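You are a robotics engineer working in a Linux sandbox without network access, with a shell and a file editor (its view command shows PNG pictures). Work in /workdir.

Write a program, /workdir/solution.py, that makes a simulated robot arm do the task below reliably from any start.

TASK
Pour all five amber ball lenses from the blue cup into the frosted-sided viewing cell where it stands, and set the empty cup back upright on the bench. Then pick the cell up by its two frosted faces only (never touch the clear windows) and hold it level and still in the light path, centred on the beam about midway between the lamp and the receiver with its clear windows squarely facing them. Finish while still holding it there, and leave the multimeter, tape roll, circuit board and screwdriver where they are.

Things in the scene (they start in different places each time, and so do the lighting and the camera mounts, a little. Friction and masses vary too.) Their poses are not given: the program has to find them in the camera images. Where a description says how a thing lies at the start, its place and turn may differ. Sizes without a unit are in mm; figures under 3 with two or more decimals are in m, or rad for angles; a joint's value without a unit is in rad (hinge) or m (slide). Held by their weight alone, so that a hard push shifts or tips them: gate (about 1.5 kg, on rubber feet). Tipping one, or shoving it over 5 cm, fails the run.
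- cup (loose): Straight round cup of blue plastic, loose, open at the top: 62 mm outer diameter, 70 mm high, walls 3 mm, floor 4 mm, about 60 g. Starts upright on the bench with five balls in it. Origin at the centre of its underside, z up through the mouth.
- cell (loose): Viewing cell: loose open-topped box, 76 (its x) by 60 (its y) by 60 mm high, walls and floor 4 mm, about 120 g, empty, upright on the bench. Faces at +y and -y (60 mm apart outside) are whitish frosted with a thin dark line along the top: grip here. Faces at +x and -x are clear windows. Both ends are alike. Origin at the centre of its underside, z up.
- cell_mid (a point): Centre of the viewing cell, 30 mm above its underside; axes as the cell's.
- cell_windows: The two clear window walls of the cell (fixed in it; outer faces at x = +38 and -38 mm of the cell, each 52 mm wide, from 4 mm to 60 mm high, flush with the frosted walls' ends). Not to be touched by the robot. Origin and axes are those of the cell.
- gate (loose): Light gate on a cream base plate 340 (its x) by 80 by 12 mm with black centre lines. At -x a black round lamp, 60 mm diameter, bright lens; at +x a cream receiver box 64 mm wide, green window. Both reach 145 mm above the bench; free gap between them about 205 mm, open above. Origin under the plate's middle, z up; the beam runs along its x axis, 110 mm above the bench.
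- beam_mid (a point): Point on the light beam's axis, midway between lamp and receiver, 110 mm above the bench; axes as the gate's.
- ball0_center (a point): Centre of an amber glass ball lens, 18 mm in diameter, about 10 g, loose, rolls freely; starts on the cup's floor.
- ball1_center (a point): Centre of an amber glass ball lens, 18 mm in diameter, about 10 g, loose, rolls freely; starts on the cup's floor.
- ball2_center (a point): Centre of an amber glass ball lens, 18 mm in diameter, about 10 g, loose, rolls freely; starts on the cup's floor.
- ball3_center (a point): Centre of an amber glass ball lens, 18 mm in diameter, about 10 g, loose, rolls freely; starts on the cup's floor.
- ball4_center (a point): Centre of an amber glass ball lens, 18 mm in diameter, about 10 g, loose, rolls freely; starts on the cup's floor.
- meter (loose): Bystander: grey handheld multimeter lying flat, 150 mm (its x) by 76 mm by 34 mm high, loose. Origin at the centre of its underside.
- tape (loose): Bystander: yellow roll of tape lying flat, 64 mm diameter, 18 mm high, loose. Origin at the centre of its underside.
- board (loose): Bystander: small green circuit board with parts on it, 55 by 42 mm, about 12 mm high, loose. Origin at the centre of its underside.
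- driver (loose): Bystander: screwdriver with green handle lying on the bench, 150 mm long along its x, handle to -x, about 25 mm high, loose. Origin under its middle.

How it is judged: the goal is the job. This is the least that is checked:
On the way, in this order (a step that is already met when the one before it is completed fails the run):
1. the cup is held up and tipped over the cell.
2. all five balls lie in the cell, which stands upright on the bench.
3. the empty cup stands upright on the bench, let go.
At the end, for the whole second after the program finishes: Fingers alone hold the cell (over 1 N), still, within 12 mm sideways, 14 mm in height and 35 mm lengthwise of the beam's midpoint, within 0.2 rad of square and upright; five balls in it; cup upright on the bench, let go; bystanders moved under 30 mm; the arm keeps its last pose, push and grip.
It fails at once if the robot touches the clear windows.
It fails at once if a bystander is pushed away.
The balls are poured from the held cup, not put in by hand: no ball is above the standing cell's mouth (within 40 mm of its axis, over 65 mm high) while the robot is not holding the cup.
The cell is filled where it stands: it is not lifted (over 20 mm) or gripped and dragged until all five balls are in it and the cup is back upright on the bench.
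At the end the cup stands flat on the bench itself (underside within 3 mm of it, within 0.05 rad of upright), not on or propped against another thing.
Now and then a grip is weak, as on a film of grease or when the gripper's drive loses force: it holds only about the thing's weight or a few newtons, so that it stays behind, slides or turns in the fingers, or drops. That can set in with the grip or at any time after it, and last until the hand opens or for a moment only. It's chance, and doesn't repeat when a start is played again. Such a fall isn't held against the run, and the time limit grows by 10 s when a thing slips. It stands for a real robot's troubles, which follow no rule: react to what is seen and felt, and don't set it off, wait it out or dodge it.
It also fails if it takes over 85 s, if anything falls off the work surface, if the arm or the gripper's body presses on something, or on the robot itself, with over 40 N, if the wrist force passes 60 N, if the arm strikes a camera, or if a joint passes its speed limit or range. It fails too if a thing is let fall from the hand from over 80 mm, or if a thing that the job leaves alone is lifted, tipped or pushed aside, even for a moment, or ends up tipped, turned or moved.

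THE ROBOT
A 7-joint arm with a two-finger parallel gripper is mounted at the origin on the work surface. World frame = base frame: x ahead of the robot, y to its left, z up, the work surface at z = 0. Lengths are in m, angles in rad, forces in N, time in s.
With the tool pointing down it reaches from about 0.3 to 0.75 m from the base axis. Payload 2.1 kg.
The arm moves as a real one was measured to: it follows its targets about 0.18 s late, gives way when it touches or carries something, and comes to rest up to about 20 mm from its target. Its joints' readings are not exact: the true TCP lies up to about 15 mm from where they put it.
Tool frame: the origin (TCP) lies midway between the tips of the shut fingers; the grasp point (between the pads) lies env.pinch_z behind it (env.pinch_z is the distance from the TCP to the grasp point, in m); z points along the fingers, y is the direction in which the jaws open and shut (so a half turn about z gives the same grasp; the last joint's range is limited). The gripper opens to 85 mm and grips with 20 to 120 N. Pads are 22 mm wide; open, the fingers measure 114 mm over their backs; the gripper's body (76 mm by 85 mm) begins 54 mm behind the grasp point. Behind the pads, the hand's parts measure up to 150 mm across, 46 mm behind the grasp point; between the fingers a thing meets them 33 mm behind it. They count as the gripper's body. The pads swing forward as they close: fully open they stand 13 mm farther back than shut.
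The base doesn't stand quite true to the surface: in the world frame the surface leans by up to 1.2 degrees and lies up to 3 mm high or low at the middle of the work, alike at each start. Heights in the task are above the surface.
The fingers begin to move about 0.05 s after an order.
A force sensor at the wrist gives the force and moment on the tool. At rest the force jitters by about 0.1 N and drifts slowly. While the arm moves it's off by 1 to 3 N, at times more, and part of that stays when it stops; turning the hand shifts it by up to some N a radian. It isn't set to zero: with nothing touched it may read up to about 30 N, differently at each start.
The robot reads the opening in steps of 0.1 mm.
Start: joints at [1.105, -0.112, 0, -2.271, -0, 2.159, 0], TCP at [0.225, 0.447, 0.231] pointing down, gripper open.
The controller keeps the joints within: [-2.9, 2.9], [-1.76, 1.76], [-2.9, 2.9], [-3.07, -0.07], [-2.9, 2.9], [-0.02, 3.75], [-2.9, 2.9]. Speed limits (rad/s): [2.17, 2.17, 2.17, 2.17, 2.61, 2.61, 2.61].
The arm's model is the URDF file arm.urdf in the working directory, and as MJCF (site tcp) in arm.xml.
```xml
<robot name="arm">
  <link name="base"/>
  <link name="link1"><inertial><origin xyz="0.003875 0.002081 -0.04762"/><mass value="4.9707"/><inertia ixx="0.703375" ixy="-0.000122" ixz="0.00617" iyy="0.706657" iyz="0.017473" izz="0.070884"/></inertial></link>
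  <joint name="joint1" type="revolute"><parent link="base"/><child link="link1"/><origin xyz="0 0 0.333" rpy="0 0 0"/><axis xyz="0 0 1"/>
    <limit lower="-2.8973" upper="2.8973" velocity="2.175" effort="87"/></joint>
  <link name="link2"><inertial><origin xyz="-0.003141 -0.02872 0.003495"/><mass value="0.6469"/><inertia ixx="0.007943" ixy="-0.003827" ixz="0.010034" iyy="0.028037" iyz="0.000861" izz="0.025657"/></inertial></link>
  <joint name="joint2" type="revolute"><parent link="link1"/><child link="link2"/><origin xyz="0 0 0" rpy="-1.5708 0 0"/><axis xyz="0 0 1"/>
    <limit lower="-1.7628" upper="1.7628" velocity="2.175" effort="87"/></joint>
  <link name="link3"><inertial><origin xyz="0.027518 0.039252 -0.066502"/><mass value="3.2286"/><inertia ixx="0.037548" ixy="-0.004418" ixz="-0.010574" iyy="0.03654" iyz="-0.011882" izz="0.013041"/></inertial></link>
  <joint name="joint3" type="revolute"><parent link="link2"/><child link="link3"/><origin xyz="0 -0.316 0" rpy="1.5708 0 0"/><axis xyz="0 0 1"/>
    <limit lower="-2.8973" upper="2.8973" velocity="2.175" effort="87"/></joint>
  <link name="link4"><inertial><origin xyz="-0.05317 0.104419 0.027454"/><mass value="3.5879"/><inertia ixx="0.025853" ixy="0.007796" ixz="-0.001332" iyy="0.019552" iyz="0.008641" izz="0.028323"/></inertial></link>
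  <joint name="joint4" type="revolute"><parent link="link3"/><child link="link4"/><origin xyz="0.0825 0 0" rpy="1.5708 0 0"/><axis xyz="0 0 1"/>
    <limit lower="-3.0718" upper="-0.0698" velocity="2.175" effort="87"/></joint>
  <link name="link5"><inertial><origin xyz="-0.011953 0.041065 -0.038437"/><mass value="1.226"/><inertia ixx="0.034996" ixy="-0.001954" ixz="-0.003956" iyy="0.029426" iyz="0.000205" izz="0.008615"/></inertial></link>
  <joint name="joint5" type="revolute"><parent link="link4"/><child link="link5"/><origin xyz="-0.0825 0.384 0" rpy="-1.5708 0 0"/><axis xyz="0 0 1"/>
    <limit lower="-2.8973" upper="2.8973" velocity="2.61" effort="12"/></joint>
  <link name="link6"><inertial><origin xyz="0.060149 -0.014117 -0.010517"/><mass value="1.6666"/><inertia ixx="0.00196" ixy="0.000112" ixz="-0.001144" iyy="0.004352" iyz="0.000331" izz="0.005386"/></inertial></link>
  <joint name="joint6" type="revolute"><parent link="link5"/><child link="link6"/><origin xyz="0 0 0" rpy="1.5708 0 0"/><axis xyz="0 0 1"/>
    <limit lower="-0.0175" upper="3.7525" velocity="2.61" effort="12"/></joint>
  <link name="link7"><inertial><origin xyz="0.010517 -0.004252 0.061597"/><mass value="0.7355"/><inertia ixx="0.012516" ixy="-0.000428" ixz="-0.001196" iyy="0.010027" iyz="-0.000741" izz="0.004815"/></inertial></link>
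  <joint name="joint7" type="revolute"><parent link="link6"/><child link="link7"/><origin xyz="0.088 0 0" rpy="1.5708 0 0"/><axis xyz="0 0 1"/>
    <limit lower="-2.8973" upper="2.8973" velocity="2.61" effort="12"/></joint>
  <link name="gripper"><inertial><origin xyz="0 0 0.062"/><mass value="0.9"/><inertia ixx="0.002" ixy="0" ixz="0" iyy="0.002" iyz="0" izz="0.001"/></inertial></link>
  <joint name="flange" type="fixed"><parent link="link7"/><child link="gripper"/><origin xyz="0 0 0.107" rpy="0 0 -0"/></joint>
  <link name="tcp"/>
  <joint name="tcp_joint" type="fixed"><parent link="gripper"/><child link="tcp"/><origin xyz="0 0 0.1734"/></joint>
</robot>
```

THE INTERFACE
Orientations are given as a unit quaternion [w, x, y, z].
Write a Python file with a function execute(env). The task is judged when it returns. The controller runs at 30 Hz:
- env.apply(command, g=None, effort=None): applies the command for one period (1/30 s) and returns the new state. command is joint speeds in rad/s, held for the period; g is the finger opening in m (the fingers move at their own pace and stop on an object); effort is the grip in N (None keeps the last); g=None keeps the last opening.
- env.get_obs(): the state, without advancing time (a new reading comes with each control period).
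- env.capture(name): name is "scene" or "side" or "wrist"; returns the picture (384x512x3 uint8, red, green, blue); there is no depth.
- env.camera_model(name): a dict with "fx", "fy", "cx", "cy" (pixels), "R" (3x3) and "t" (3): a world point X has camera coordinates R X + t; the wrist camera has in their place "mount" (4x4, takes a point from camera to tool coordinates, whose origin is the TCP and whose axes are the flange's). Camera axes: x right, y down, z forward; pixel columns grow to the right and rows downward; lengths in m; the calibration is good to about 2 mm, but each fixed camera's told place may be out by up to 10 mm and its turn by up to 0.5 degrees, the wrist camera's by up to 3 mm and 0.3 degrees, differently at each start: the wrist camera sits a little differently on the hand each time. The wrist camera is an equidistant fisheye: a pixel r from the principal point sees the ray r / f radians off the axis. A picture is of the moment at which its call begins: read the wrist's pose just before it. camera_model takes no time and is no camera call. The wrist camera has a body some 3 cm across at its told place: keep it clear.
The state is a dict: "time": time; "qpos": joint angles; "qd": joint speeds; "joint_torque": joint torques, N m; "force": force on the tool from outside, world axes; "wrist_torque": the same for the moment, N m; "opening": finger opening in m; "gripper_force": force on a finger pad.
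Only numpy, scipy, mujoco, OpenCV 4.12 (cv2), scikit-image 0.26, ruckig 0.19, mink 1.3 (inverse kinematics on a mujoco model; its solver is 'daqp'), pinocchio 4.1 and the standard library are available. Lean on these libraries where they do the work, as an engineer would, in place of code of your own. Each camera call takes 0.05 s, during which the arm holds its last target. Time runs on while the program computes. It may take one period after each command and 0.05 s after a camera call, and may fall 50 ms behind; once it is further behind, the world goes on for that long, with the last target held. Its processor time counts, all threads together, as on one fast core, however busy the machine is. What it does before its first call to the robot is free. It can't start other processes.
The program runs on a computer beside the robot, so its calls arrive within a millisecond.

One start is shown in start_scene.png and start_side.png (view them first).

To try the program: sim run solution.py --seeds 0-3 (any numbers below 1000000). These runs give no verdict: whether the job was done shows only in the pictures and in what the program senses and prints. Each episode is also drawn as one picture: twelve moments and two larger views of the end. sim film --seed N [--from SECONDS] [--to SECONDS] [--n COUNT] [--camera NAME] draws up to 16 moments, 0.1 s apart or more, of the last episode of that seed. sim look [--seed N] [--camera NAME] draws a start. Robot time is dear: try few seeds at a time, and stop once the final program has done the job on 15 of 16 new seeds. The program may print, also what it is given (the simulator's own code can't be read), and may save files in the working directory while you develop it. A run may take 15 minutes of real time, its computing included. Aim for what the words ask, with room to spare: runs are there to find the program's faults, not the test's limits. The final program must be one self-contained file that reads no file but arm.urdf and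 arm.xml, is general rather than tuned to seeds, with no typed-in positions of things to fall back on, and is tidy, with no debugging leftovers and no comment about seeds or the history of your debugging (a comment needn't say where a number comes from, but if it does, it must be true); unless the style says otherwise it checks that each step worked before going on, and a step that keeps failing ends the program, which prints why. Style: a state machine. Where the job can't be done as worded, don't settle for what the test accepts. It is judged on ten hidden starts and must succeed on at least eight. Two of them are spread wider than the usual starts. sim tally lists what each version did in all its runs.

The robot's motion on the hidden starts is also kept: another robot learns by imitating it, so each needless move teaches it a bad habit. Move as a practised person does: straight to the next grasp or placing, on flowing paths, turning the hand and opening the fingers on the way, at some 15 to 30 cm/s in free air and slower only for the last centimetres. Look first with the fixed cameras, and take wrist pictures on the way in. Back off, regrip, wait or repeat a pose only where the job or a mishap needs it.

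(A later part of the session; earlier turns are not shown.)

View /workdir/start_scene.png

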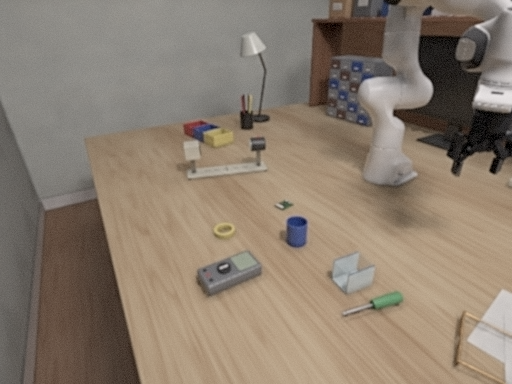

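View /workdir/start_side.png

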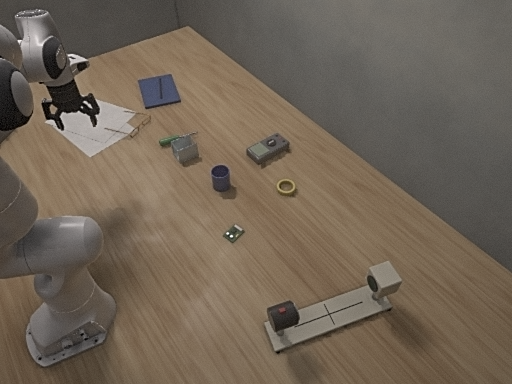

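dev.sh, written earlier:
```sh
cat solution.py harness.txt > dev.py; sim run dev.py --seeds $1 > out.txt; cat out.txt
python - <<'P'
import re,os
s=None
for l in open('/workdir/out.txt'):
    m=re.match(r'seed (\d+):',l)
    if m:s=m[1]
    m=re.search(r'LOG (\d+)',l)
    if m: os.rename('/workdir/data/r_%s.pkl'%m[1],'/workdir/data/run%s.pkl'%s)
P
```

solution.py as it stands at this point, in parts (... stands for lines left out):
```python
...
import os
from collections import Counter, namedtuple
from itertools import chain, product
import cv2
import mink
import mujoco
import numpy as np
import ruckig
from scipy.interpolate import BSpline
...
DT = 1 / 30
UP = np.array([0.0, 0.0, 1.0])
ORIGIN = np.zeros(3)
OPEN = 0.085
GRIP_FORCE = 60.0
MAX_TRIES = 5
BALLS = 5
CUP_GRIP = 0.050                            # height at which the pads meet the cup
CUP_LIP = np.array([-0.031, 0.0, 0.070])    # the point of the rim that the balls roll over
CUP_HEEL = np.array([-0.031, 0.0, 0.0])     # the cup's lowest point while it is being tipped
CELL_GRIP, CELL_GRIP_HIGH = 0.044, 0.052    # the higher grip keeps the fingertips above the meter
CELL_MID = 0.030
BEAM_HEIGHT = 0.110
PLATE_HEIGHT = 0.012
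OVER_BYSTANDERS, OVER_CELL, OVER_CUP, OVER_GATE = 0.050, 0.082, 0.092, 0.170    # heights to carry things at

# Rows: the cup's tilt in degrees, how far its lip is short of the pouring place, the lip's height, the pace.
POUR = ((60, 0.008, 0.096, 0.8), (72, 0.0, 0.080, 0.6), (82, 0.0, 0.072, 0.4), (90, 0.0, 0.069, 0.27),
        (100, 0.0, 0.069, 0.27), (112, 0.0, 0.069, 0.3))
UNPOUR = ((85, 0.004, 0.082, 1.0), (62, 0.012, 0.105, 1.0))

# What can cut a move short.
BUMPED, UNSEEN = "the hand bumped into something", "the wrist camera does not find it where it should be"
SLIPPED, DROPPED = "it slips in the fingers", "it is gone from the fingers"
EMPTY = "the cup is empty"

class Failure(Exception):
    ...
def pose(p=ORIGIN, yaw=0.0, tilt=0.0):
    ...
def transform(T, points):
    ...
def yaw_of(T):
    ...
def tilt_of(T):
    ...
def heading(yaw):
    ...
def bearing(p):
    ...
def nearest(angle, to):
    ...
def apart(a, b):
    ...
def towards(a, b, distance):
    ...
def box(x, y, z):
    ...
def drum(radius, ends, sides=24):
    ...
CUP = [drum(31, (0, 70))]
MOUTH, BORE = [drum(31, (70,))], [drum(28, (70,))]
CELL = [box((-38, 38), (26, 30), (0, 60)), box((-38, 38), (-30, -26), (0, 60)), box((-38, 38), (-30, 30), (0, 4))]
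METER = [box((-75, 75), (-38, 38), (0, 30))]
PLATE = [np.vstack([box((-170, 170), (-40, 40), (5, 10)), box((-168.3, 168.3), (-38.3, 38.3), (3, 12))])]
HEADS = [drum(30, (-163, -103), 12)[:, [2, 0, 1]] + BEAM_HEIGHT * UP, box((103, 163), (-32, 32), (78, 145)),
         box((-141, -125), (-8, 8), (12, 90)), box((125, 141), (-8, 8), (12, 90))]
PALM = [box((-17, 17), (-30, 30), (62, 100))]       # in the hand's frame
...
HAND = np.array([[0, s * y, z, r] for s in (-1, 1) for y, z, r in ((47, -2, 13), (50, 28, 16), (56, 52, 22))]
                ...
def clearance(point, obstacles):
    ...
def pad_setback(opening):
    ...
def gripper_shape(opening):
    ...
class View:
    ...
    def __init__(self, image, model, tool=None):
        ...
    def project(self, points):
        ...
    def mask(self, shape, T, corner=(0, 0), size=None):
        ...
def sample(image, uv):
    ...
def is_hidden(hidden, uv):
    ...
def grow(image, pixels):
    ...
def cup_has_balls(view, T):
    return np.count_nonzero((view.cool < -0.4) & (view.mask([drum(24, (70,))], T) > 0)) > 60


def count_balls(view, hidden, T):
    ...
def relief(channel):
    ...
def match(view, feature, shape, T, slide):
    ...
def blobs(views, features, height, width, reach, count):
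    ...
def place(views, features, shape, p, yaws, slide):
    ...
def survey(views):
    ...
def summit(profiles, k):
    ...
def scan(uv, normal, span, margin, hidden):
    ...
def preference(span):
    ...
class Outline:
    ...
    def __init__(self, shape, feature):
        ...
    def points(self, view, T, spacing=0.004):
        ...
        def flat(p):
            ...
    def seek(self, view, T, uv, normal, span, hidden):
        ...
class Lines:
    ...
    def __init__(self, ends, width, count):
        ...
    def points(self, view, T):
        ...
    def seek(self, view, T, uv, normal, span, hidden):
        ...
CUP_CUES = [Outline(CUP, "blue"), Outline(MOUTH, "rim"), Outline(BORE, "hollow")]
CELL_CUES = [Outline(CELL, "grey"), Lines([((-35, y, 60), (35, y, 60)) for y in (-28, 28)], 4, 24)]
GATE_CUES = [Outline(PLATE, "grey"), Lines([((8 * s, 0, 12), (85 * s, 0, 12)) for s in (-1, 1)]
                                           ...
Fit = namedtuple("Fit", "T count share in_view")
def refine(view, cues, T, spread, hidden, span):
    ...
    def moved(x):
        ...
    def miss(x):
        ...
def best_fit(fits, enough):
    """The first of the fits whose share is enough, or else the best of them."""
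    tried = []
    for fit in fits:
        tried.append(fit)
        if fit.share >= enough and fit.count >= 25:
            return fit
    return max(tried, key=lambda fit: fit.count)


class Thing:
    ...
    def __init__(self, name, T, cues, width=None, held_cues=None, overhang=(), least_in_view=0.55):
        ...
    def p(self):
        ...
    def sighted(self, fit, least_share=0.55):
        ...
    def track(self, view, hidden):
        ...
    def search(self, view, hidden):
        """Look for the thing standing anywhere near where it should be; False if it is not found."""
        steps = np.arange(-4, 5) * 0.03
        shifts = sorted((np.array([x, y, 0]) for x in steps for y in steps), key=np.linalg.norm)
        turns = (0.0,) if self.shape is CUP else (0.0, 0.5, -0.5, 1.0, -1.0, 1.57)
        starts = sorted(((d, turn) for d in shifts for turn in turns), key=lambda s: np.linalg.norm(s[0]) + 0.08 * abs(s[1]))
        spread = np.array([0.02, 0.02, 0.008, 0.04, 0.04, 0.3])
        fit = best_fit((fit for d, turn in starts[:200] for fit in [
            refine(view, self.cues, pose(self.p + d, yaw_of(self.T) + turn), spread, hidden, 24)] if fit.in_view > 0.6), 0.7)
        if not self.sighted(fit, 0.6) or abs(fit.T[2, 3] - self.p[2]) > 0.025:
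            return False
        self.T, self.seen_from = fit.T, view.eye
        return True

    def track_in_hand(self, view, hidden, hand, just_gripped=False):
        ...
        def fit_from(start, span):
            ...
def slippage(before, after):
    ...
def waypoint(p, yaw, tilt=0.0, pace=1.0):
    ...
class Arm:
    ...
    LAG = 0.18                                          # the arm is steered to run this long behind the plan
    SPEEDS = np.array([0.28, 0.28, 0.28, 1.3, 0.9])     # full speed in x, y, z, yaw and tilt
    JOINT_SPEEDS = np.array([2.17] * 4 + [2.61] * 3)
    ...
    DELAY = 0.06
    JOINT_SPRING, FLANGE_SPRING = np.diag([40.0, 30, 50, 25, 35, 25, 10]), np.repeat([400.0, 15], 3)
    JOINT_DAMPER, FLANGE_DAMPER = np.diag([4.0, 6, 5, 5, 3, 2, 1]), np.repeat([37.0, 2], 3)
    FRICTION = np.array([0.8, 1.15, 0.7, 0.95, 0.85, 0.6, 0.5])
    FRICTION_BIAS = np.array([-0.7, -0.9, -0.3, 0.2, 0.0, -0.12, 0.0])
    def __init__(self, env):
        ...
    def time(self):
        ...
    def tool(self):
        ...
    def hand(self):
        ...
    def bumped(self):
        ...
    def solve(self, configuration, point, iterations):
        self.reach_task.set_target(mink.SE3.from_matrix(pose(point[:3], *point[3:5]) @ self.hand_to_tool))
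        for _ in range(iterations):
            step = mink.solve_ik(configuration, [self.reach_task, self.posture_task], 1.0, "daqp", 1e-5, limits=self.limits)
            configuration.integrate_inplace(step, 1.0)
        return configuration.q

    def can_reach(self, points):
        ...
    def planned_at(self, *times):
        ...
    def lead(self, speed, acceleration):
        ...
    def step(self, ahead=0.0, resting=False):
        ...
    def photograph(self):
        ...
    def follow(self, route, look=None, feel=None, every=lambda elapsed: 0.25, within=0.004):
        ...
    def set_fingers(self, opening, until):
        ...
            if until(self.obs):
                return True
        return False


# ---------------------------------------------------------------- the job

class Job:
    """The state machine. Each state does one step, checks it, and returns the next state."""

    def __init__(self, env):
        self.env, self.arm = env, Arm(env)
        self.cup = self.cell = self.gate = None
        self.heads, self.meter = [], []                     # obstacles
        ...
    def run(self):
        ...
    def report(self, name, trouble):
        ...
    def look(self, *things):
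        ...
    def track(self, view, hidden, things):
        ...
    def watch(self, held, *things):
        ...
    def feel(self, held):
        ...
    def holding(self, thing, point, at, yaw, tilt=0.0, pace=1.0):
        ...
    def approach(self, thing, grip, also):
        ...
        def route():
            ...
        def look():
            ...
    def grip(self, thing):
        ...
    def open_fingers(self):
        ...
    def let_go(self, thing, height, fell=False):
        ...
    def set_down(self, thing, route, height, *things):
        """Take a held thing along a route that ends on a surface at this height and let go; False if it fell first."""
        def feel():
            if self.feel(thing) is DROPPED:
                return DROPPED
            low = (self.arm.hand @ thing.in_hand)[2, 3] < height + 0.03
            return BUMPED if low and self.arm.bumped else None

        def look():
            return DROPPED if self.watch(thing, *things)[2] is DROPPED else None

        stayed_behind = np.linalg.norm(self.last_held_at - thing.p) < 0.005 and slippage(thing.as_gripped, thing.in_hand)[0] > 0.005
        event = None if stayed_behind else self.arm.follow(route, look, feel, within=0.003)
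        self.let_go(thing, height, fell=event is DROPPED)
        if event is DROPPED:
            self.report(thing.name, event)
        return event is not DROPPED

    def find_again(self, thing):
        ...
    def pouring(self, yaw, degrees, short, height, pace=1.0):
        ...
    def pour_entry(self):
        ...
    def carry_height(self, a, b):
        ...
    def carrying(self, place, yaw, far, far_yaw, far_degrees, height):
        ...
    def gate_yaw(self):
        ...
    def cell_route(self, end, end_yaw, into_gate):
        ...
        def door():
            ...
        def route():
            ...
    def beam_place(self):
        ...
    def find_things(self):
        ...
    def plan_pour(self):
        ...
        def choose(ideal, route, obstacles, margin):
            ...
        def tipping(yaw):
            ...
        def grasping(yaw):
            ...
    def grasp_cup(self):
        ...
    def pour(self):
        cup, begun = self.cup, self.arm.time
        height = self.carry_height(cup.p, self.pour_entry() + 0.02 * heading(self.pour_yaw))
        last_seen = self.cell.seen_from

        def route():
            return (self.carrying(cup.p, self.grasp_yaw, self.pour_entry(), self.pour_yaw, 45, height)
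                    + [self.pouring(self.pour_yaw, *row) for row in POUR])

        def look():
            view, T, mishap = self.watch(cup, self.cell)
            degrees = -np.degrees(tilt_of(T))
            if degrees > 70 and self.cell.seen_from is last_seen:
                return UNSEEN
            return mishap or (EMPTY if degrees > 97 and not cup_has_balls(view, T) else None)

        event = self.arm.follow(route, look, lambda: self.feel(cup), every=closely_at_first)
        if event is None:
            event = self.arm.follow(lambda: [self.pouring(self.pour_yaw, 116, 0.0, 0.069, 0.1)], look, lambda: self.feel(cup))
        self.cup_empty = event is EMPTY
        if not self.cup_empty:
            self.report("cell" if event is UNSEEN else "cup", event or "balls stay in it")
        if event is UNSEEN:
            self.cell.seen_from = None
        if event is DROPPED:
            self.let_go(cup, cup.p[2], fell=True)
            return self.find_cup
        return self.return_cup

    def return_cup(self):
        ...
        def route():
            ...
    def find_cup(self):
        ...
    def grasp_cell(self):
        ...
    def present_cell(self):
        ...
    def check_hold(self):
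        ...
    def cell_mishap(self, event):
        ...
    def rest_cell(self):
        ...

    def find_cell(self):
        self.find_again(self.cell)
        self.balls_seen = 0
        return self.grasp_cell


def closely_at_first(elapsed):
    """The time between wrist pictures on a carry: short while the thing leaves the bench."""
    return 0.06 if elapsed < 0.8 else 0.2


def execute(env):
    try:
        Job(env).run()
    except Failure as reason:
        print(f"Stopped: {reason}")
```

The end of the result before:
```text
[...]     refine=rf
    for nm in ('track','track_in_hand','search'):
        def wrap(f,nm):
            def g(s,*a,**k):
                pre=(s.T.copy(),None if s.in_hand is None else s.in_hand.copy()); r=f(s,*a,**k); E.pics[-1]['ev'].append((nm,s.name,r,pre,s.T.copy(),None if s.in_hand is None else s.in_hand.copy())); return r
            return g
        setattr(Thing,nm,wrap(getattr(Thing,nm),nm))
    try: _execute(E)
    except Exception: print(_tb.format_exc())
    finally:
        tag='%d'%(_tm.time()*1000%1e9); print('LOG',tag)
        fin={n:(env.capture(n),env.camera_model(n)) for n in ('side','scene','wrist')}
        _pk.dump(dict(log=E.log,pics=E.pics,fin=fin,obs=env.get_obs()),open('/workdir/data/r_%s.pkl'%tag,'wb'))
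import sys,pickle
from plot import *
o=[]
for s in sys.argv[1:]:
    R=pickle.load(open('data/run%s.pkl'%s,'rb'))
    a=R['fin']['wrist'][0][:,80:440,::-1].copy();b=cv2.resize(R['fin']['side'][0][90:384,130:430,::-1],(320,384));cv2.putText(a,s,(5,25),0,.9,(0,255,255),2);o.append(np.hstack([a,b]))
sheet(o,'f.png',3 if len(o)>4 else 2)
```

```bash
cd /workdir && sed -i 's/view.cool < -0.4)/view.cool < -0.15)/' solution.py && awk 'length>120{print FNR": "length}' solution.py | tr '\n' ' '; python -m pyflakes solution.py 2>&1 | head; awk 'length>120{print FNR": "$0}' solution.py; sim tally
```

```text
481: 127 492: 125 495: 125 512: 129 603: 124 859: 132 879: 121 895: 124 930: 123 980: 121 997: 128 1025: 126 1068: 133 1097: 124 solution.py:1008:14: local variable 'begun' is assigned to but never used
481:             fit = best_fit(chain([fit], (refine(view, self.cues, pose(d) @ start, spread, hidden, span) for d in shifts)), 0.7)
492:         starts = sorted(((d, turn) for d in shifts for turn in turns), key=lambda s: np.linalg.norm(s[0]) + 0.08 * abs(s[1]))
495:             refine(view, self.cues, pose(self.p + d, yaw_of(self.T) + turn), spread, hidden, 24)] if fit.in_view > 0.6), 0.7)
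512:             fit = max([fit] + [fit_from(pose((0, y, z)) @ self.in_hand, 5) for y in (-0.003, 0, 0.003) for z in (-0.004, 0.004)],
603:             step = mink.solve_ik(configuration, [self.reach_task, self.posture_task], 1.0, "daqp", 1e-5, limits=self.limits)
859:         stayed_behind = np.linalg.norm(self.last_held_at - thing.p) < 0.005 and slippage(thing.as_gripped, thing.in_hand)[0] > 0.005
879:         """The waypoint with the cup tipped this far, its lip this far short of its place inside the cell's near wall."""
895:         return [self.holding(self.cup, CUP_HEEL, p, yaw + turned * (far_yaw - yaw), -np.radians(tipped * far_degrees), pace)
930:                     places += [(start + 0.025 * UP, 0.0, 0.45), (first, 0.0, 0.9), (towards(first, last, 0.06), 0.15, 0.9)]
980:             return [waypoint(cup.p + CUP_GRIP * UP + d * (UP + 0.5 * heading(yaw)), yaw, self.lean) for d in (0.07, 0.0)]
997:         event = self.approach(self.cup, lambda: waypoint(self.cup.p + CUP_GRIP * UP, self.grasp_yaw, self.lean, 0.5), self.cell)
1025:             event = self.arm.follow(lambda: [self.pouring(self.pour_yaw, 116, 0.0, 0.069, 0.1)], look, lambda: self.feel(cup))
1068:         event = self.approach(cell, lambda: waypoint(cell.p + self.cell_grip * UP, nearest(yaw_of(cell.T), yaw), 0.0, 0.5), self.cup)
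1097:         if abs(along) > 0.015 or max(abs(aside), abs(above)) > 0.005 or max(abs(yaw_of(local)), abs(tilt_of(local))) > 0.08:
versions 1-2: 42 runs
version 3, probe1.py: 3 runs, on seeds 7-8,22; peak wrist force 2 N, highest fall 0 mm, largest shift of a thing to be left alone 0 mm
version 4, dev.py: 2 runs, on seeds 0-1; peak wrist force 22 N, highest fall 64 mm, largest shift of a thing to be left alone 80 mm
version 5, dev.py: 4 runs, on seeds 0-3; peak wrist force 9 N, highest fall 72 mm, largest shift of a thing to be left alone 0 mm
version 6, dev.py: 6 runs, on seeds 4-9; peak wrist force 10 N, highest fall 65 mm, largest shift of a thing to be left alone 0 mm
version 7, dev.py: 1 runs, on seeds 10; peak wrist force 5 N, highest fall 50 mm, largest shift of a thing to be left alone 0 mm
version 8, dev.py: 1 runs, on seeds 11; peak wrist force 10 N, highest fall 56 mm, largest shift of a thing to be left alone 0 mm
version 9, dev.py: 1 runs, on seeds 12; peak wrist force 9 N, highest fall 84 mm, largest shift of a thing to be left alone 0 mm
version 10, dev.py: 1 runs, on seeds 13; peak wrist force 9 N, highest fall 45 mm, largest shift of a thing to be left alone 0 mm
version 11, dev.py: 1 runs, on seeds 10; peak wrist force 4 N, highest fall 66 mm, largest shift of a thing to be left alone 0 mm
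version 12, dev.py: 1 runs, on seeds 12; peak wrist force 8 N, highest fall 64 mm, largest shift of a thing to be left alone 0 mm
version 13, dev.py: 1 runs, on seeds 14; peak wrist force 6 N, highest fall 62 mm, largest shift of a thing to be left alone 0 mm
version 14, dev.py: 1 runs, on seeds 15; peak wrist force 8 N, highest fall 51 mm, largest shift of a thing to be left alone 0 mm
The program as it stands hasn't run.
```

```bash
cd /workdir && python - <<'P'
s=open('solution.py').read()
def r(a,b):
    global s
    assert s.count(a)==1,a
    s=s.replace(a,b)
r('''            fit = best_fit(chain([fit], (refine(view, self.cues, pose(d) @ start, spread, hidden, span) for d in shifts)), 0.7)
''','''            others = (refine(view, self.cues, pose(d) @ start, spread, hidden, span) for d in shifts)
            fit = best_fit(chain([fit], others), 0.7)
''')
r('''        shifts = sorted((np.array([x, y, 0]) for x in steps for y in steps), key=np.linalg.norm)
''','')
r('''        starts = sorted(((d, turn) for d in shifts for turn in turns), key=lambda s: np.linalg.norm(s[0]) + 0.08 * abs(s[1]))
''','''        starts = sorted(product(steps, steps, turns), key=lambda s: np.hypot(s[0], s[1]) + 0.08 * abs(s[2]))
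''')
r('''        fit = best_fit((fit for d, turn in starts[:200] for fit in [
            refine(view, self.cues, pose(self.p + d, yaw_of(self.T) + turn), spread, hidden, 24)] if fit.in_view > 0.6), 0.7)
        if not self.sighted(fit, 0.6) or''','''        fits = (refine(view, self.cues, pose(self.p + [x, y, 0], yaw_of(self.T) + turn), spread, hidden, 24)
                for x, y, turn in starts[:200])
        fit = best_fit((fit for fit in fits if fit.in_view > 0.6), 0.7)
        if fit is None or not self.sighted(fit, 0.6) or''')
r('''    return max(tried, key=lambda fit: fit.count)''','''    return max(tried, key=lambda fit: fit.count, default=None)''')
r('''            fit = max([fit] + [fit_from(pose((0, y, z)) @ self.in_hand, 5) for y in (-0.003, 0, 0.003) for z in (-0.004, 0.004)],
                      key=lambda fit: fit.count)
''','''            shifts = product([0], (-0.003, 0, 0.003), (-0.004, 0.004))
            fit = max([fit] + [fit_from(pose(d) @ self.in_hand, 5) for d in shifts], key=lambda fit: fit.count)
''')
r('''        for _ in range(iterations):
            step = mink.solve_ik(configuration, [self.reach_task, self.posture_task], 1.0, "daqp", 1e-5, limits=self.limits)
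''','''        tasks = [self.reach_task, self.posture_task]
        for _ in range(iterations):
            step = mink.solve_ik(configuration, tasks, 1.0, "daqp", 1e-5, limits=self.limits)
''')
r('''        stayed_behind = np.linalg.norm(self.last_held_at - thing.p) < 0.005 and slippage(thing.as_gripped, thing.in_hand)[0] > 0.005
''','''        slide, _ = slippage(thing.as_gripped, thing.in_hand)
        stayed_behind = slide > 0.005 and np.linalg.norm(self.last_held_at - thing.p) < 0.005
''')
r('"""The waypoint with the cup tipped this far, its lip this far short of its place inside the cell\'s near wall."""','"""The waypoint with the cup tipped this far, its lip this far short of its place over the cell."""')
r('''        return [self.holding(self.cup, CUP_HEEL, p, yaw + turned * (far_yaw - yaw), -np.radians(tipped * far_degrees), pace)
''','''        turn, tilt = far_yaw - yaw, -np.radians(far_degrees)
        return [self.holding(self.cup, CUP_HEEL, p, yaw + turned * turn, tipped * tilt, pace)
''')
r('''(first, 0.0, 0.9), (towards(first, last, 0.06), 0.15, 0.9)]''','''(first, 0.0, 0.9),
                               (towards(first, last, 0.06), 0.15, 0.9)]''')
r('''            return [waypoint(cup.p + CUP_GRIP * UP + d * (UP + 0.5 * heading(yaw)), yaw, self.lean) for d in (0.07, 0.0)]
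''','''            back = UP + 0.5 * heading(yaw)
            return [waypoint(cup.p + CUP_GRIP * UP + d * back, yaw, self.lean) for d in (0.07, 0.0)]
''')
r('''        event = self.approach(self.cup, lambda: waypoint(self.cup.p + CUP_GRIP * UP, self.grasp_yaw, self.lean, 0.5), self.cell)
''','''        def grip():
            return waypoint(self.cup.p + CUP_GRIP * UP, self.grasp_yaw, self.lean, 0.5)

        event = self.approach(self.cup, grip, self.cell)
''')
r('''        cup, begun = self.cup, self.arm.time
''','''        cup = self.cup
''')
r('''        event = self.arm.follow(route, look, lambda: self.feel(cup), every=closely_at_first)
        if event is None:
            event = self.arm.follow(lambda: [self.pouring(self.pour_yaw, 116, 0.0, 0.069, 0.1)], look, lambda: self.feel(cup))
''','''        def feel():
            return self.feel(cup)

        event = self.arm.follow(route, look, feel, every=closely_at_first)
        if event is None:
            event = self.arm.follow(lambda: [self.pouring(self.pour_yaw, *POUR_FURTHER)], look, feel)
''')
r('''UNPOUR = (''','''POUR_FURTHER = (116, 0.0, 0.069, 0.1)
UNPOUR = (''')
r('''        event = self.approach(cell, lambda: waypoint(cell.p + self.cell_grip * UP, nearest(yaw_of(cell.T), yaw), 0.0, 0.5), self.cup)
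''','''
        def grip():
            return waypoint(cell.p + self.cell_grip * UP, nearest(yaw_of(cell.T), yaw), 0.0, 0.5)

        event = self.approach(cell, grip, self.cup)
''')
r('''        if abs(along) > 0.015 or max(abs(aside), abs(above)) > 0.005 or max(abs(yaw_of(local)), abs(tilt_of(local))) > 0.08:
''','''        askew = max(abs(yaw_of(local)), abs(tilt_of(local)))
        if abs(along) > 0.015 or max(abs(aside), abs(above)) > 0.005 or askew > 0.08:
''')
f='''def closely_at_first(elapsed):
    """The time between wrist pictures on a carry: short while the thing leaves the bench."""
    return 0.06 if elapsed < 0.8 else 0.2


'''
r(f,'')
r('''class Job:''',f+'class Job:')
open('solution.py','w').write(s)
P
python -m pyflakes solution.py; awk 'length>120{print FNR": "$0}' solution.py; bash dev.sh 16-19
```

```text
seed 16: ran (24.48 s, 0.18 s of it while the program computed)
  peaks (forces smoothed over 0.04 s; joint_speed as a share of its limit): {'wrist_N': 4.29, 'joint_speed': 0.61}
  printed:
      0.0 s  find_things
      0.0 s  plan_pour
      0.0 s  grasp_cup
      4.4 s  pour
      9.3 s  return_cup
     13.6 s  grasp_cell
     17.2 s  present_cell
     17.8 s    cell: it slips in the fingers
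     17.8 s  rest_cell
     18.0 s  grasp_cell
     19.4 s  present_cell
     22.7 s  check_hold
    Done: the cell is held -1 mm along, -1 mm beside and +1 mm above the beam's midpoint, -0.01 rad from square.
    LOG 219907068
seed 17: ran (21.61 s, 0.38 s of it while the program computed)
  peaks (forces smoothed over 0.04 s; joint_speed as a share of its limit): {'wrist_N': 7.83, 'joint_speed': 0.68}
  printed:
      0.0 s  find_things
      0.0 s  plan_pour
      0.0 s  grasp_cup
      3.7 s  pour
      8.6 s  return_cup
     12.7 s  grasp_cell
     16.8 s  present_cell
     19.8 s  check_hold
    Done: the cell is held -1 mm along, -1 mm beside and +1 mm above the beam's midpoint, -0.00 rad from square.
    LOG 219892601
seed 18: ran (18.72 s, 0.17 s of it while the program computed)
  peaks (forces smoothed over 0.04 s; joint_speed as a share of its limit): {'wrist_N': 4.54, 'joint_speed': 0.63}
  printed:
      0.0 s  find_things
      0.0 s  plan_pour
      0.0 s  grasp_cup
      3.5 s  pour
      7.8 s  return_cup
     11.5 s  grasp_cell
     14.9 s  present_cell
     17.0 s  check_hold
    Done: the cell is held -0 mm along, -2 mm beside and +1 mm above the beam's midpoint, -0.00 rad from square.
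    LOG 219929664
seed 19: ran (25.08 s, 0.18 s of it while the program computed)
  peaks (forces smoothed over 0.04 s; joint_speed as a share of its limit): {'wrist_N': 16.03, 'joint_speed': 0.68}
  printed:
      0.0 s  find_things
      0.0 s  plan_pour
      0.0 s  grasp_cup
      2.9 s    cup: the hand bumped into something
      2.9 s  find_cup
      4.9 s  plan_pour
      4.9 s  grasp_cup
      7.5 s  pour
     12.4 s  return_cup
     16.4 s  grasp_cell
     20.4 s  present_cell
     23.3 s  check_hold
    Done: the cell is held -0 mm along, -2 mm beside and +1 mm above the beam's midpoint, -0.00 rad from square.
    LOG 219941253
seed 16 drawn, picture: /workdir/pics/film_69_16.png
seed 17 drawn, picture: /workdir/pics/film_69_17.png
seed 18 drawn, picture: /workdir/pics/film_69_18.png
seed 19 drawn, picture: /workdir/pics/film_69_19.png
4 run
```

```bash
cd /workdir && cat show.py; python show.py 19 0 3.2
```

View /workdir/w.png

View /workdir/m.png

```text
import sys,pickle
from plot import *
import solution as S, mujoco
np.set_printoptions(precision=1,suppress=True,linewidth=170)
R=pickle.load(open('data/run%s.pkl'%sys.argv[1],'rb'));L=R['log']
t0,t1=(float(sys.argv[2]),float(sys.argv[3])) if len(sys.argv)>3 else (0,99)
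m=mujoco.MjModel.from_xml_path('arm.xml');d=mujoco.MjData(m)
def fk(q):
    d.qpos[:]=q;mujoco.mj_kinematics(m,d);return d.site_xpos[0]-.0247*d.site_xmat[0].reshape(3,3)[:,2]
L=[l for l in L if t0<=l['time']<=t1]
t=np.array([l['time'] for l in L]);p=np.array([fk(l['qpos']) for l in L]);pl=np.array([l['plan'] for l in L]);rt=[l['ref'][0] for l in L]
due=np.array([np.interp(t-S.Arm.LAG,rt,pl[:,k]) for k in range(3)]).T
sheet([panel(t,1000*(p-due),'err',(-12,12)),panel(t,np.linalg.norm(np.gradient(p,t,axis=0),axis=1),'speed',(0,.4)),panel(t,p,'pos'),panel(t,pl[:,3:5],'yaw tilt'),panel(t,[l['qd'] for l in L],'qd',(-2.6,2.6)),panel(t,[l['cmd'] for l in L],'cmd',(-2.6,2.6)),panel(t,[l['force']-L[0]['force'] for l in L],'F'),panel(t,[(1000*l['opening'],l['gripper_force']) for l in L],'grip',(0,100))])
W=[x for x in R['pics'] if x['n']=='wrist' and t0<=x['o']['time']<=t1];out=[]
for x in W:
    v=S.View(x['im'],x['m'],x['tool']);o=x['im'][...,::-1].copy();s=''
    for n in sorted({f[0] for f in x['fits']}):
        FF=[f[2] for f in x['fits'] if f[0]==n];U,c,sh,iv=max(FF,key=lambda f:f[1])
        pts,_=S.Outline({'cup':S.CUP,'mouth':S.MOUTH,'cell':S.CELL,'gate':S.PLATE}[n],'').points(v,U)
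        for u in v.project(S.transform(U,pts)): cv2.circle(o,tuple(np.round(u).astype(int)),1,(0,255,0) if sh>.55 else (0,0,255),-1)
        s+=' %s n%d %.2f/%d/%.2f'%(n,len(FF),sh,c,iv)
    for nm,n,r,pre,T,h in x['ev']:
        if nm!='track_in_hand' and r: s+=' |%s %s %.1f'%(n,1000*T[:3,3],np.degrees(S.yaw_of(T)))
        if nm=='track_in_hand': s+=' |H %s %s %.1f'%(r,1000*h[:3,3],np.degrees(S.tilt_of(h)))
    if '-q' not in sys.argv: print('%.1f'%x['o']['time'],s)
    cv2.putText(o,'%.1f'%x['o']['time'],(5,20),0,.7,(0,255,255),2);out.append(o)
if out: sheet([cv2.resize(out[i],None,fx=.78,fy=.78,interpolation=cv2.INTER_AREA) for i in np.unique(np.linspace(0,len(out)-1,25).astype(int))],'w.png',5)
0.5 
0.8 
1.2 
1.5 
1.9  cup n1 0.80/141/1.00 |cup [588.6 287.3   0.5] -62.7
2.2  cup n3 0.64/101/0.89 |cup [587.7 288.   -1.7] -62.7
2.6  cup n2 0.74/131/1.00 |cup [583.5 290.4  -1.8] -62.3
```

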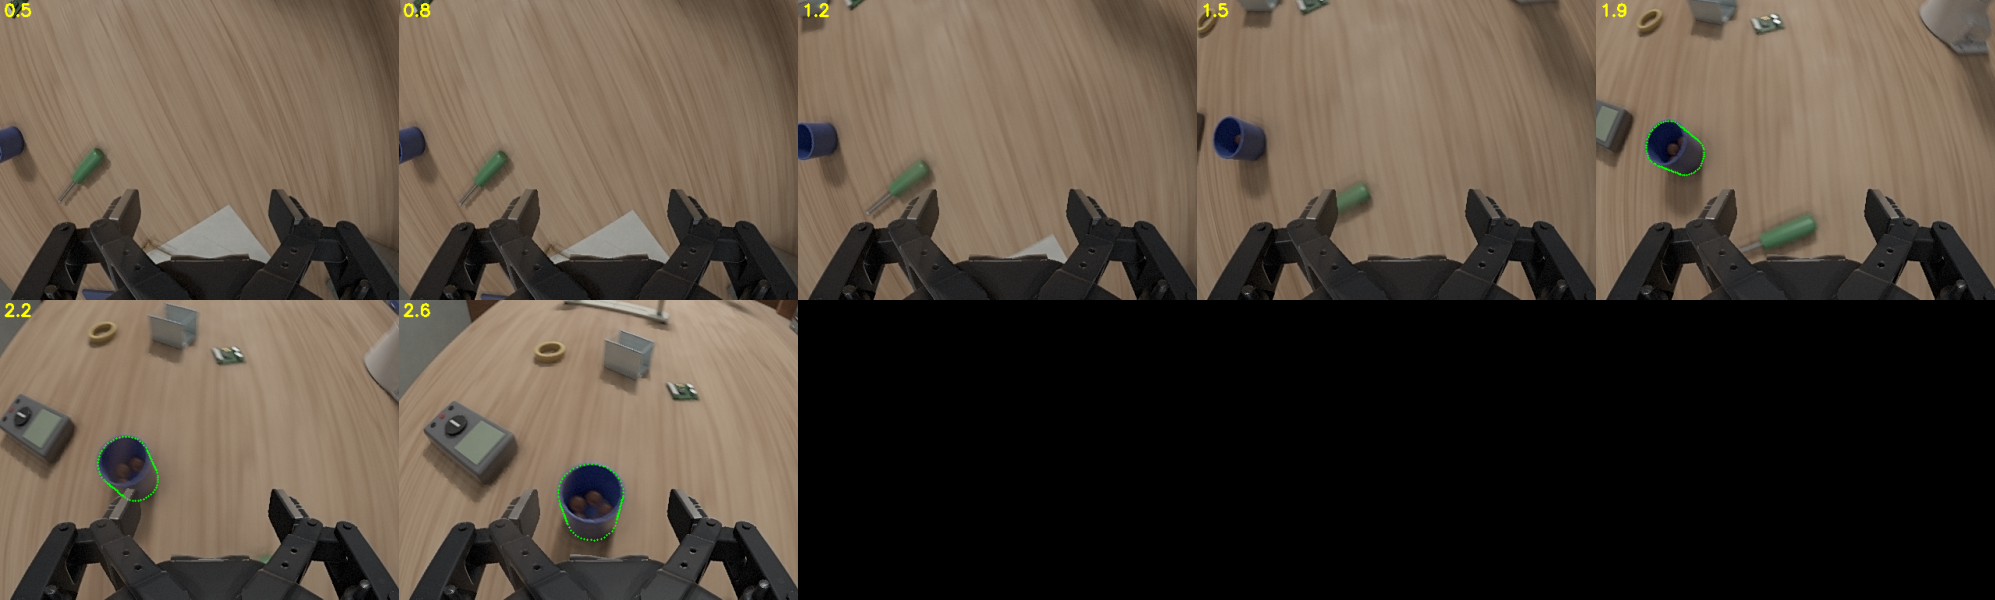

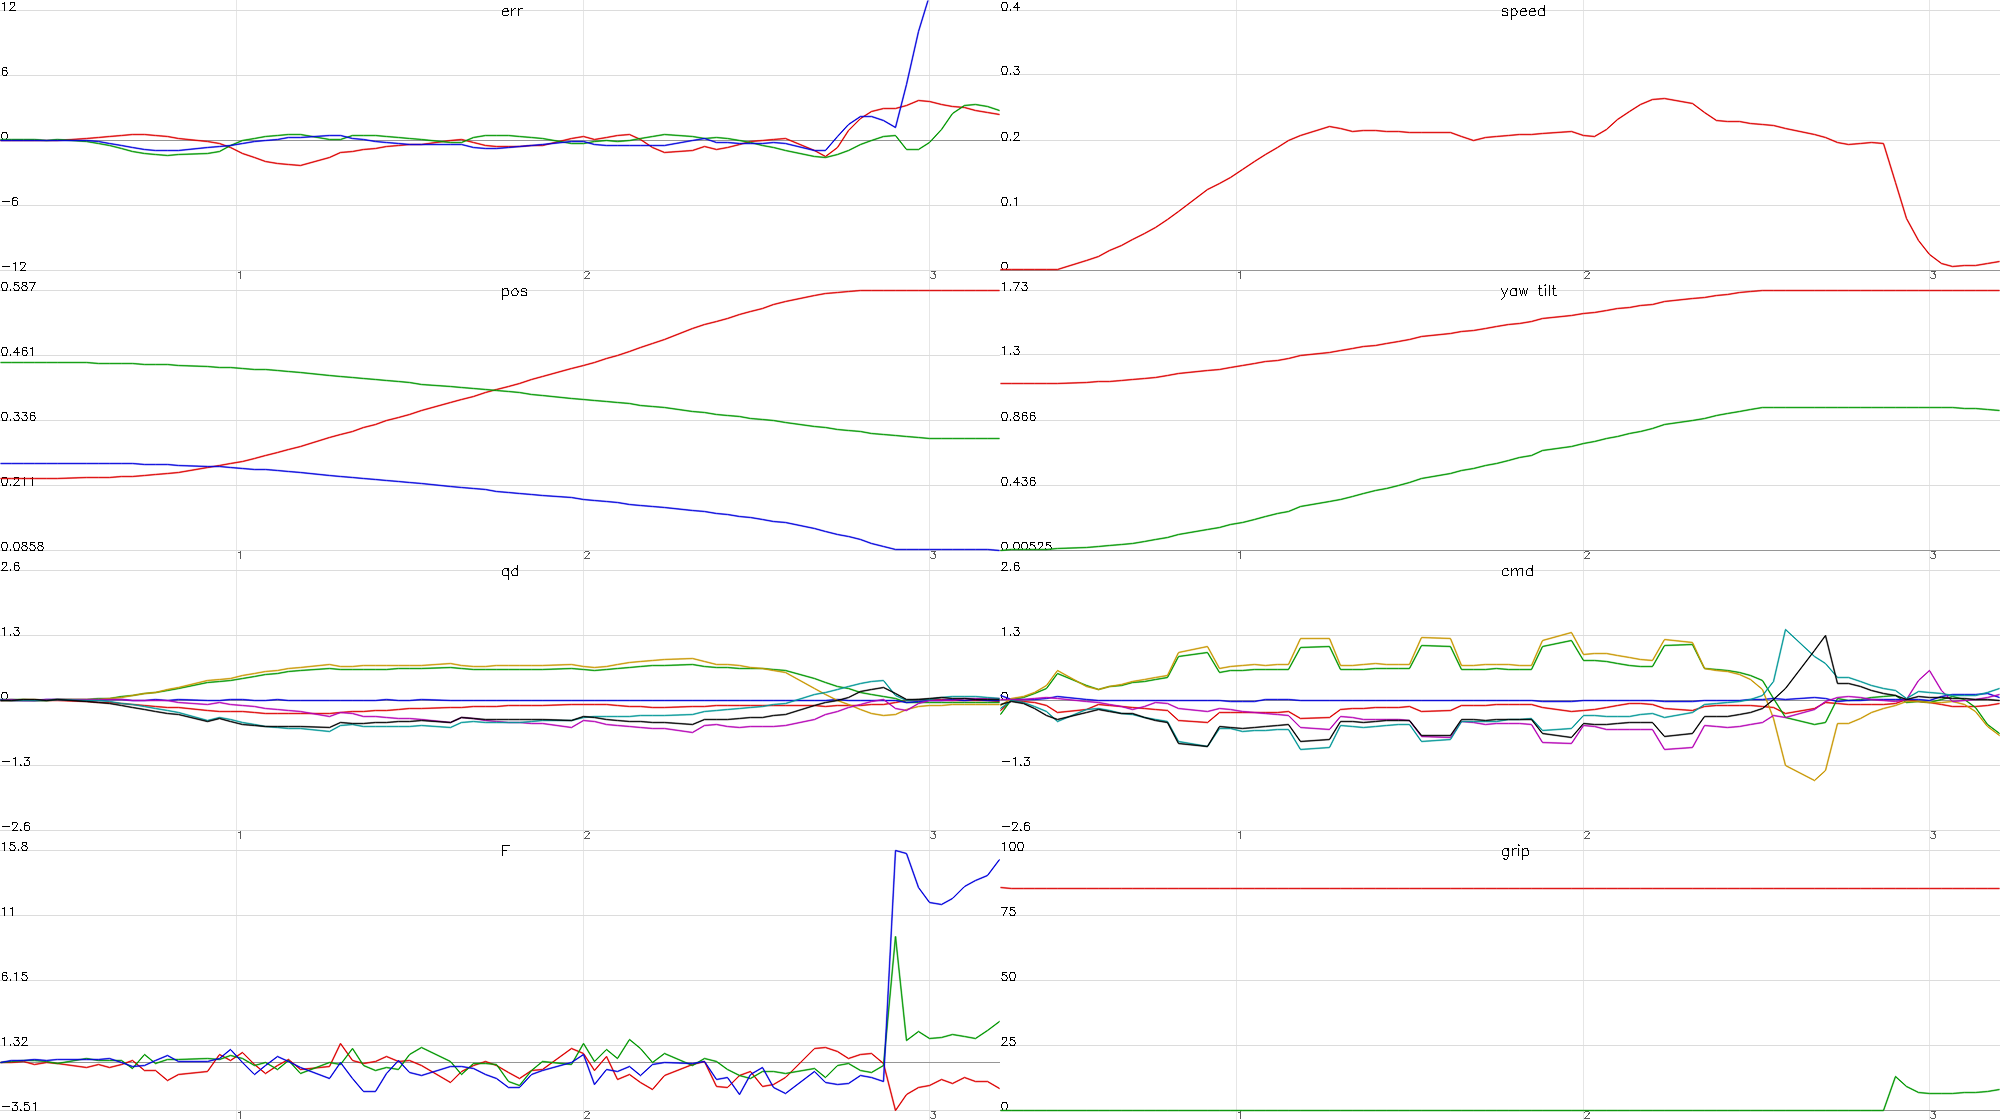

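```bash
cd /workdir && python show.py 19 1.8 7.8; for s in 16 17 18 4 5 6 7 8 9; do echo == $s; python show.py $s 0 4.5 | grep '|cup'; done; python show.py 19 2.5 7.8 -q
```

View /workdir/w.png

```text
1.9  cup n1 0.80/141/1.00 |cup [588.6 287.3   0.5] -62.7
2.2  cup n3 0.64/101/0.89 |cup [587.7 288.   -1.7] -62.7
2.6  cup n2 0.74/131/1.00 |cup [583.5 290.4  -1.8] -62.3
4.9  cup n1 0.94/167/1.00 |cup [579.  289.8   6.3] -63.4
5.1  cup n1 0.94/166/1.00 |cup [579.4 289.1   6.9] -63.5
5.5  cup n1 0.91/129/1.00 |cup [579.6 288.5   7.4] -63.5
5.8  cup n2 0.71/101/1.00 |cup [580.  288.8   9.4] -63.4
6.2  cup n3 0.69/123/1.00 |cup [580.3 290.4   9.7] -63.5
6.5  cup n3 0.67/116/0.98 |cup [580.6 291.9   9. ] -63.3
6.9  cup n3 0.68/109/0.91 |cup [579.  290.2   3.9] -63.3
7.2  cup n1 0.73/88/0.68 |cup [577.7 291.1   5.5] -63.0
7.5  mouth n7 0.76/71/1.00 |H True [ 38.4  -2.9 -29.7] -54.4
7.8  mouth n1 0.80/74/1.00 |H True [ 38.4  -2.9 -29.7] -54.4
== 16
2.6  cell n1 0.00/0/0.01 cup n1 0.78/138/1.00 |cup [698.6  76.7   0.6] -84.5
2.9  cup n1 0.79/136/0.98 |cup [697.2  77.4  -1.1] -84.6
3.3  cup n3 0.68/115/0.95 |cup [694.1  78.   -4. ] -84.7
3.6  cup n3 0.67/88/0.75 |cup [691.2  81.1   5.4] -84.3
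4.0  cup n1 0.70/75/0.60 |cup [690.6  81.1   5.4] -84.0
== 17
1.9  cup n6 0.66/117/1.00 |cup [575.3 300.6   7.5] -61.9
2.2  cup n3 0.69/106/0.86 |cup [574.5 302.4   7. ] -61.9
2.6  cup n1 0.76/135/1.00 |cup [573.1 305.1   7.1] -61.8
2.9  cup n1 0.81/122/0.85 |cup [571.  305.6   7.1] -61.5
3.3  cup n1 0.81/96/0.67 |cup [570.1 305.8   7.6] -61.3
== 18
1.5  cup n1 0.71/125/1.00 |cup [427.2 167.8  -2.1] -68.5
1.9  cup n3 0.69/122/1.00 |cup [427.2 170.4  -0.5] -68.6
2.2  cup n3 0.67/118/1.00 |cup [426.6 169.2  -6.3] -68.7
2.6  cell n1 0.75/96/1.00 cup n3 0.61/99/0.92 |cup [423.6 171.2  -4.3] -68.8 |cell [571.8  17.3   2.8] -8.5
2.9  cell n1 0.82/107/1.00 cup n1 0.72/87/0.68 |cup [422.1 173.4  -0.2] -68.5 |cell [570.7  17.4   3.6] -8.6
== 4
1.6  cell n1 0.90/46/0.38 cup n1 0.88/117/1.00 |cup [548.4  95.8  -0.3] -83.4
1.9  cell n1 0.00/0/0.00 cup n1 0.89/119/1.00 |cup [549.7  96.9  -1.2] -83.2
2.2  cup n1 0.83/111/1.00 |cup [550.1  98.2  -2.4] -83.3
2.6  cup n1 0.72/96/1.00 |cup [548.9  99.5  -2.3] -83.2
3.0  cup n1 0.81/99/0.92 |cup [546.7  99.6  -0.4] -83.4
3.3  cup n1 0.72/73/0.77 |cup [544.9 100.2   1.5] -83.3
== 5
1.2  cup n1 0.85/113/1.00 |cup [558.1 331.3   4.4] -57.4
1.6  cup n1 0.78/104/1.00 |cup [558.6 332.3   4.4] -57.5
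1.9  cup n1 0.76/101/1.00 |cup [558.3 333.8   4.9] -57.6
2.2  cup n2 0.72/74/0.77 |cup [556.1 337.4   8.9] -57.7
2.6  cell n6 0.69/84/1.00 cup n1 0.88/108/0.92 |cup [556.2 338.1   7.2] -57.6 |cell [647.2  83.8  -2.8] -8.5
3.0  cell n3 0.67/81/1.00 cup n1 0.77/81/0.79 |cup [554.  337.8   7. ] -57.5 |cell [643.9  89.4   3.3] -9.3
3.3  cell n1 0.71/86/1.00 cup n1 0.81/67/0.62 |cup [553.2 337.6   6.9] -57.5 |cell [643.4  89.5   3.8] -9.6
== 6
1.2  cup n1 0.86/115/1.00 |cup [508.2 161.3   2.6] -71.5
1.6  cup n1 0.89/118/1.00 |cup [509.2 162.8   2.1] -71.8
1.9  cup n1 0.86/115/1.00 |cup [509.7 164.9   0.7] -71.7
2.2  cup n1 0.84/112/1.00 |cup [509.1 166.7  -0.4] -71.7
2.6  cell n1 0.75/91/1.00 cup n1 0.72/96/1.00 |cup [506.  168.4   1.2] -71.5 |cell [629.1 -19.7   2.6] 4.1
3.0  cell n1 0.72/87/1.00 cup n1 0.78/85/0.82 |cup [503.8 168.5   2.2] -71.4 |cell [627.5 -19.6   2.4] 3.7
3.3  cell n1 0.74/90/1.00 cup n1 0.80/70/0.65 |cup [503.  168.2   2.7] -71.3 |cell [626.3 -19.4   3.1] 3.4
== 7
1.5  cup n1 0.86/115/1.00 |cup [514.7  94.8   1.5] -77.1
1.9  cell n6 0.50/60/0.90 cup n1 0.83/110/1.00 |cup [515.4  96.    0.7] -77.2
2.2  cell n6 0.52/65/0.89 cup n1 0.80/106/1.00 |cup [514.8  98.2   0.8] -77.3
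2.6  cell n1 0.00/0/0.15 cup n1 0.76/101/1.00 |cup [513.9  99.3  -0.3] -77.2
2.9  cup n1 0.80/96/0.90 |cup [512.8  99.2  -0. ] -77.0
3.3  cup n1 0.86/87/0.76 |cup [511.5  99.1   1.7] -76.9
== 8
0.8  cup n1 0.92/123/1.00 |cup [501.1 278.    0.3] -62.7
1.2  cup n1 0.95/126/1.00 |cup [502.6 278.4   0.2] -62.9
1.5  cup n1 0.95/127/1.00 |cup [503.2 279.9  -0.6] -63.0
1.9  cup n1 0.89/116/0.98 |cup [502.3 281.1  -1.5] -63.0
2.2  cup n1 0.83/98/0.89 |cup [500.7 282.6  -1.9] -62.9
2.6  cup n1 0.76/91/0.89 |cup [498.1 282.6  -2.8] -62.7
2.9  cell n6 0.57/68/1.00 cup n3 0.71/72/0.77 |cup [496.4 281.7  -1.9] -62.7 |cell [649.2 -23.8   0.8] -9.7
== 9
0.5  cup n1 0.81/98/0.91 |cup [442.8 194.2   1.1] -64.4
0.8  cup n1 0.86/114/1.00 |cup [443.5 194.1   1.5] -64.5
1.2  cup n1 0.87/116/1.00 |cup [445.3 194.7   2.4] -64.5
1.5  cup n2 0.73/97/1.00 |cup [443.5 199.    7.4] -64.5
1.9  cell n1 0.73/94/1.00 cup n3 0.67/89/1.00 |cup [447.6 196.1  -0.7] -64.5 |cell [631.8 144.1   5.3] 15.3
2.2  cell n3 0.74/95/1.00 cup n2 0.76/101/1.00 |cup [445.7 200.6   2.8] -64.2 |cell [635.  143.5   1.1] 15.7
2.6  cell n2 0.73/95/1.00 cup n1 0.91/108/0.89 |cup [445.1 200.3   0.7] -64.1 |cell [628.5 148.8   5.9] 15.3
2.9  cell n1 0.73/98/1.00 cup n1 0.87/90/0.77 |cup [442.8 200.1   0.9] -64.3 |cell [626.9 149.3   6.8] 14.9
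```

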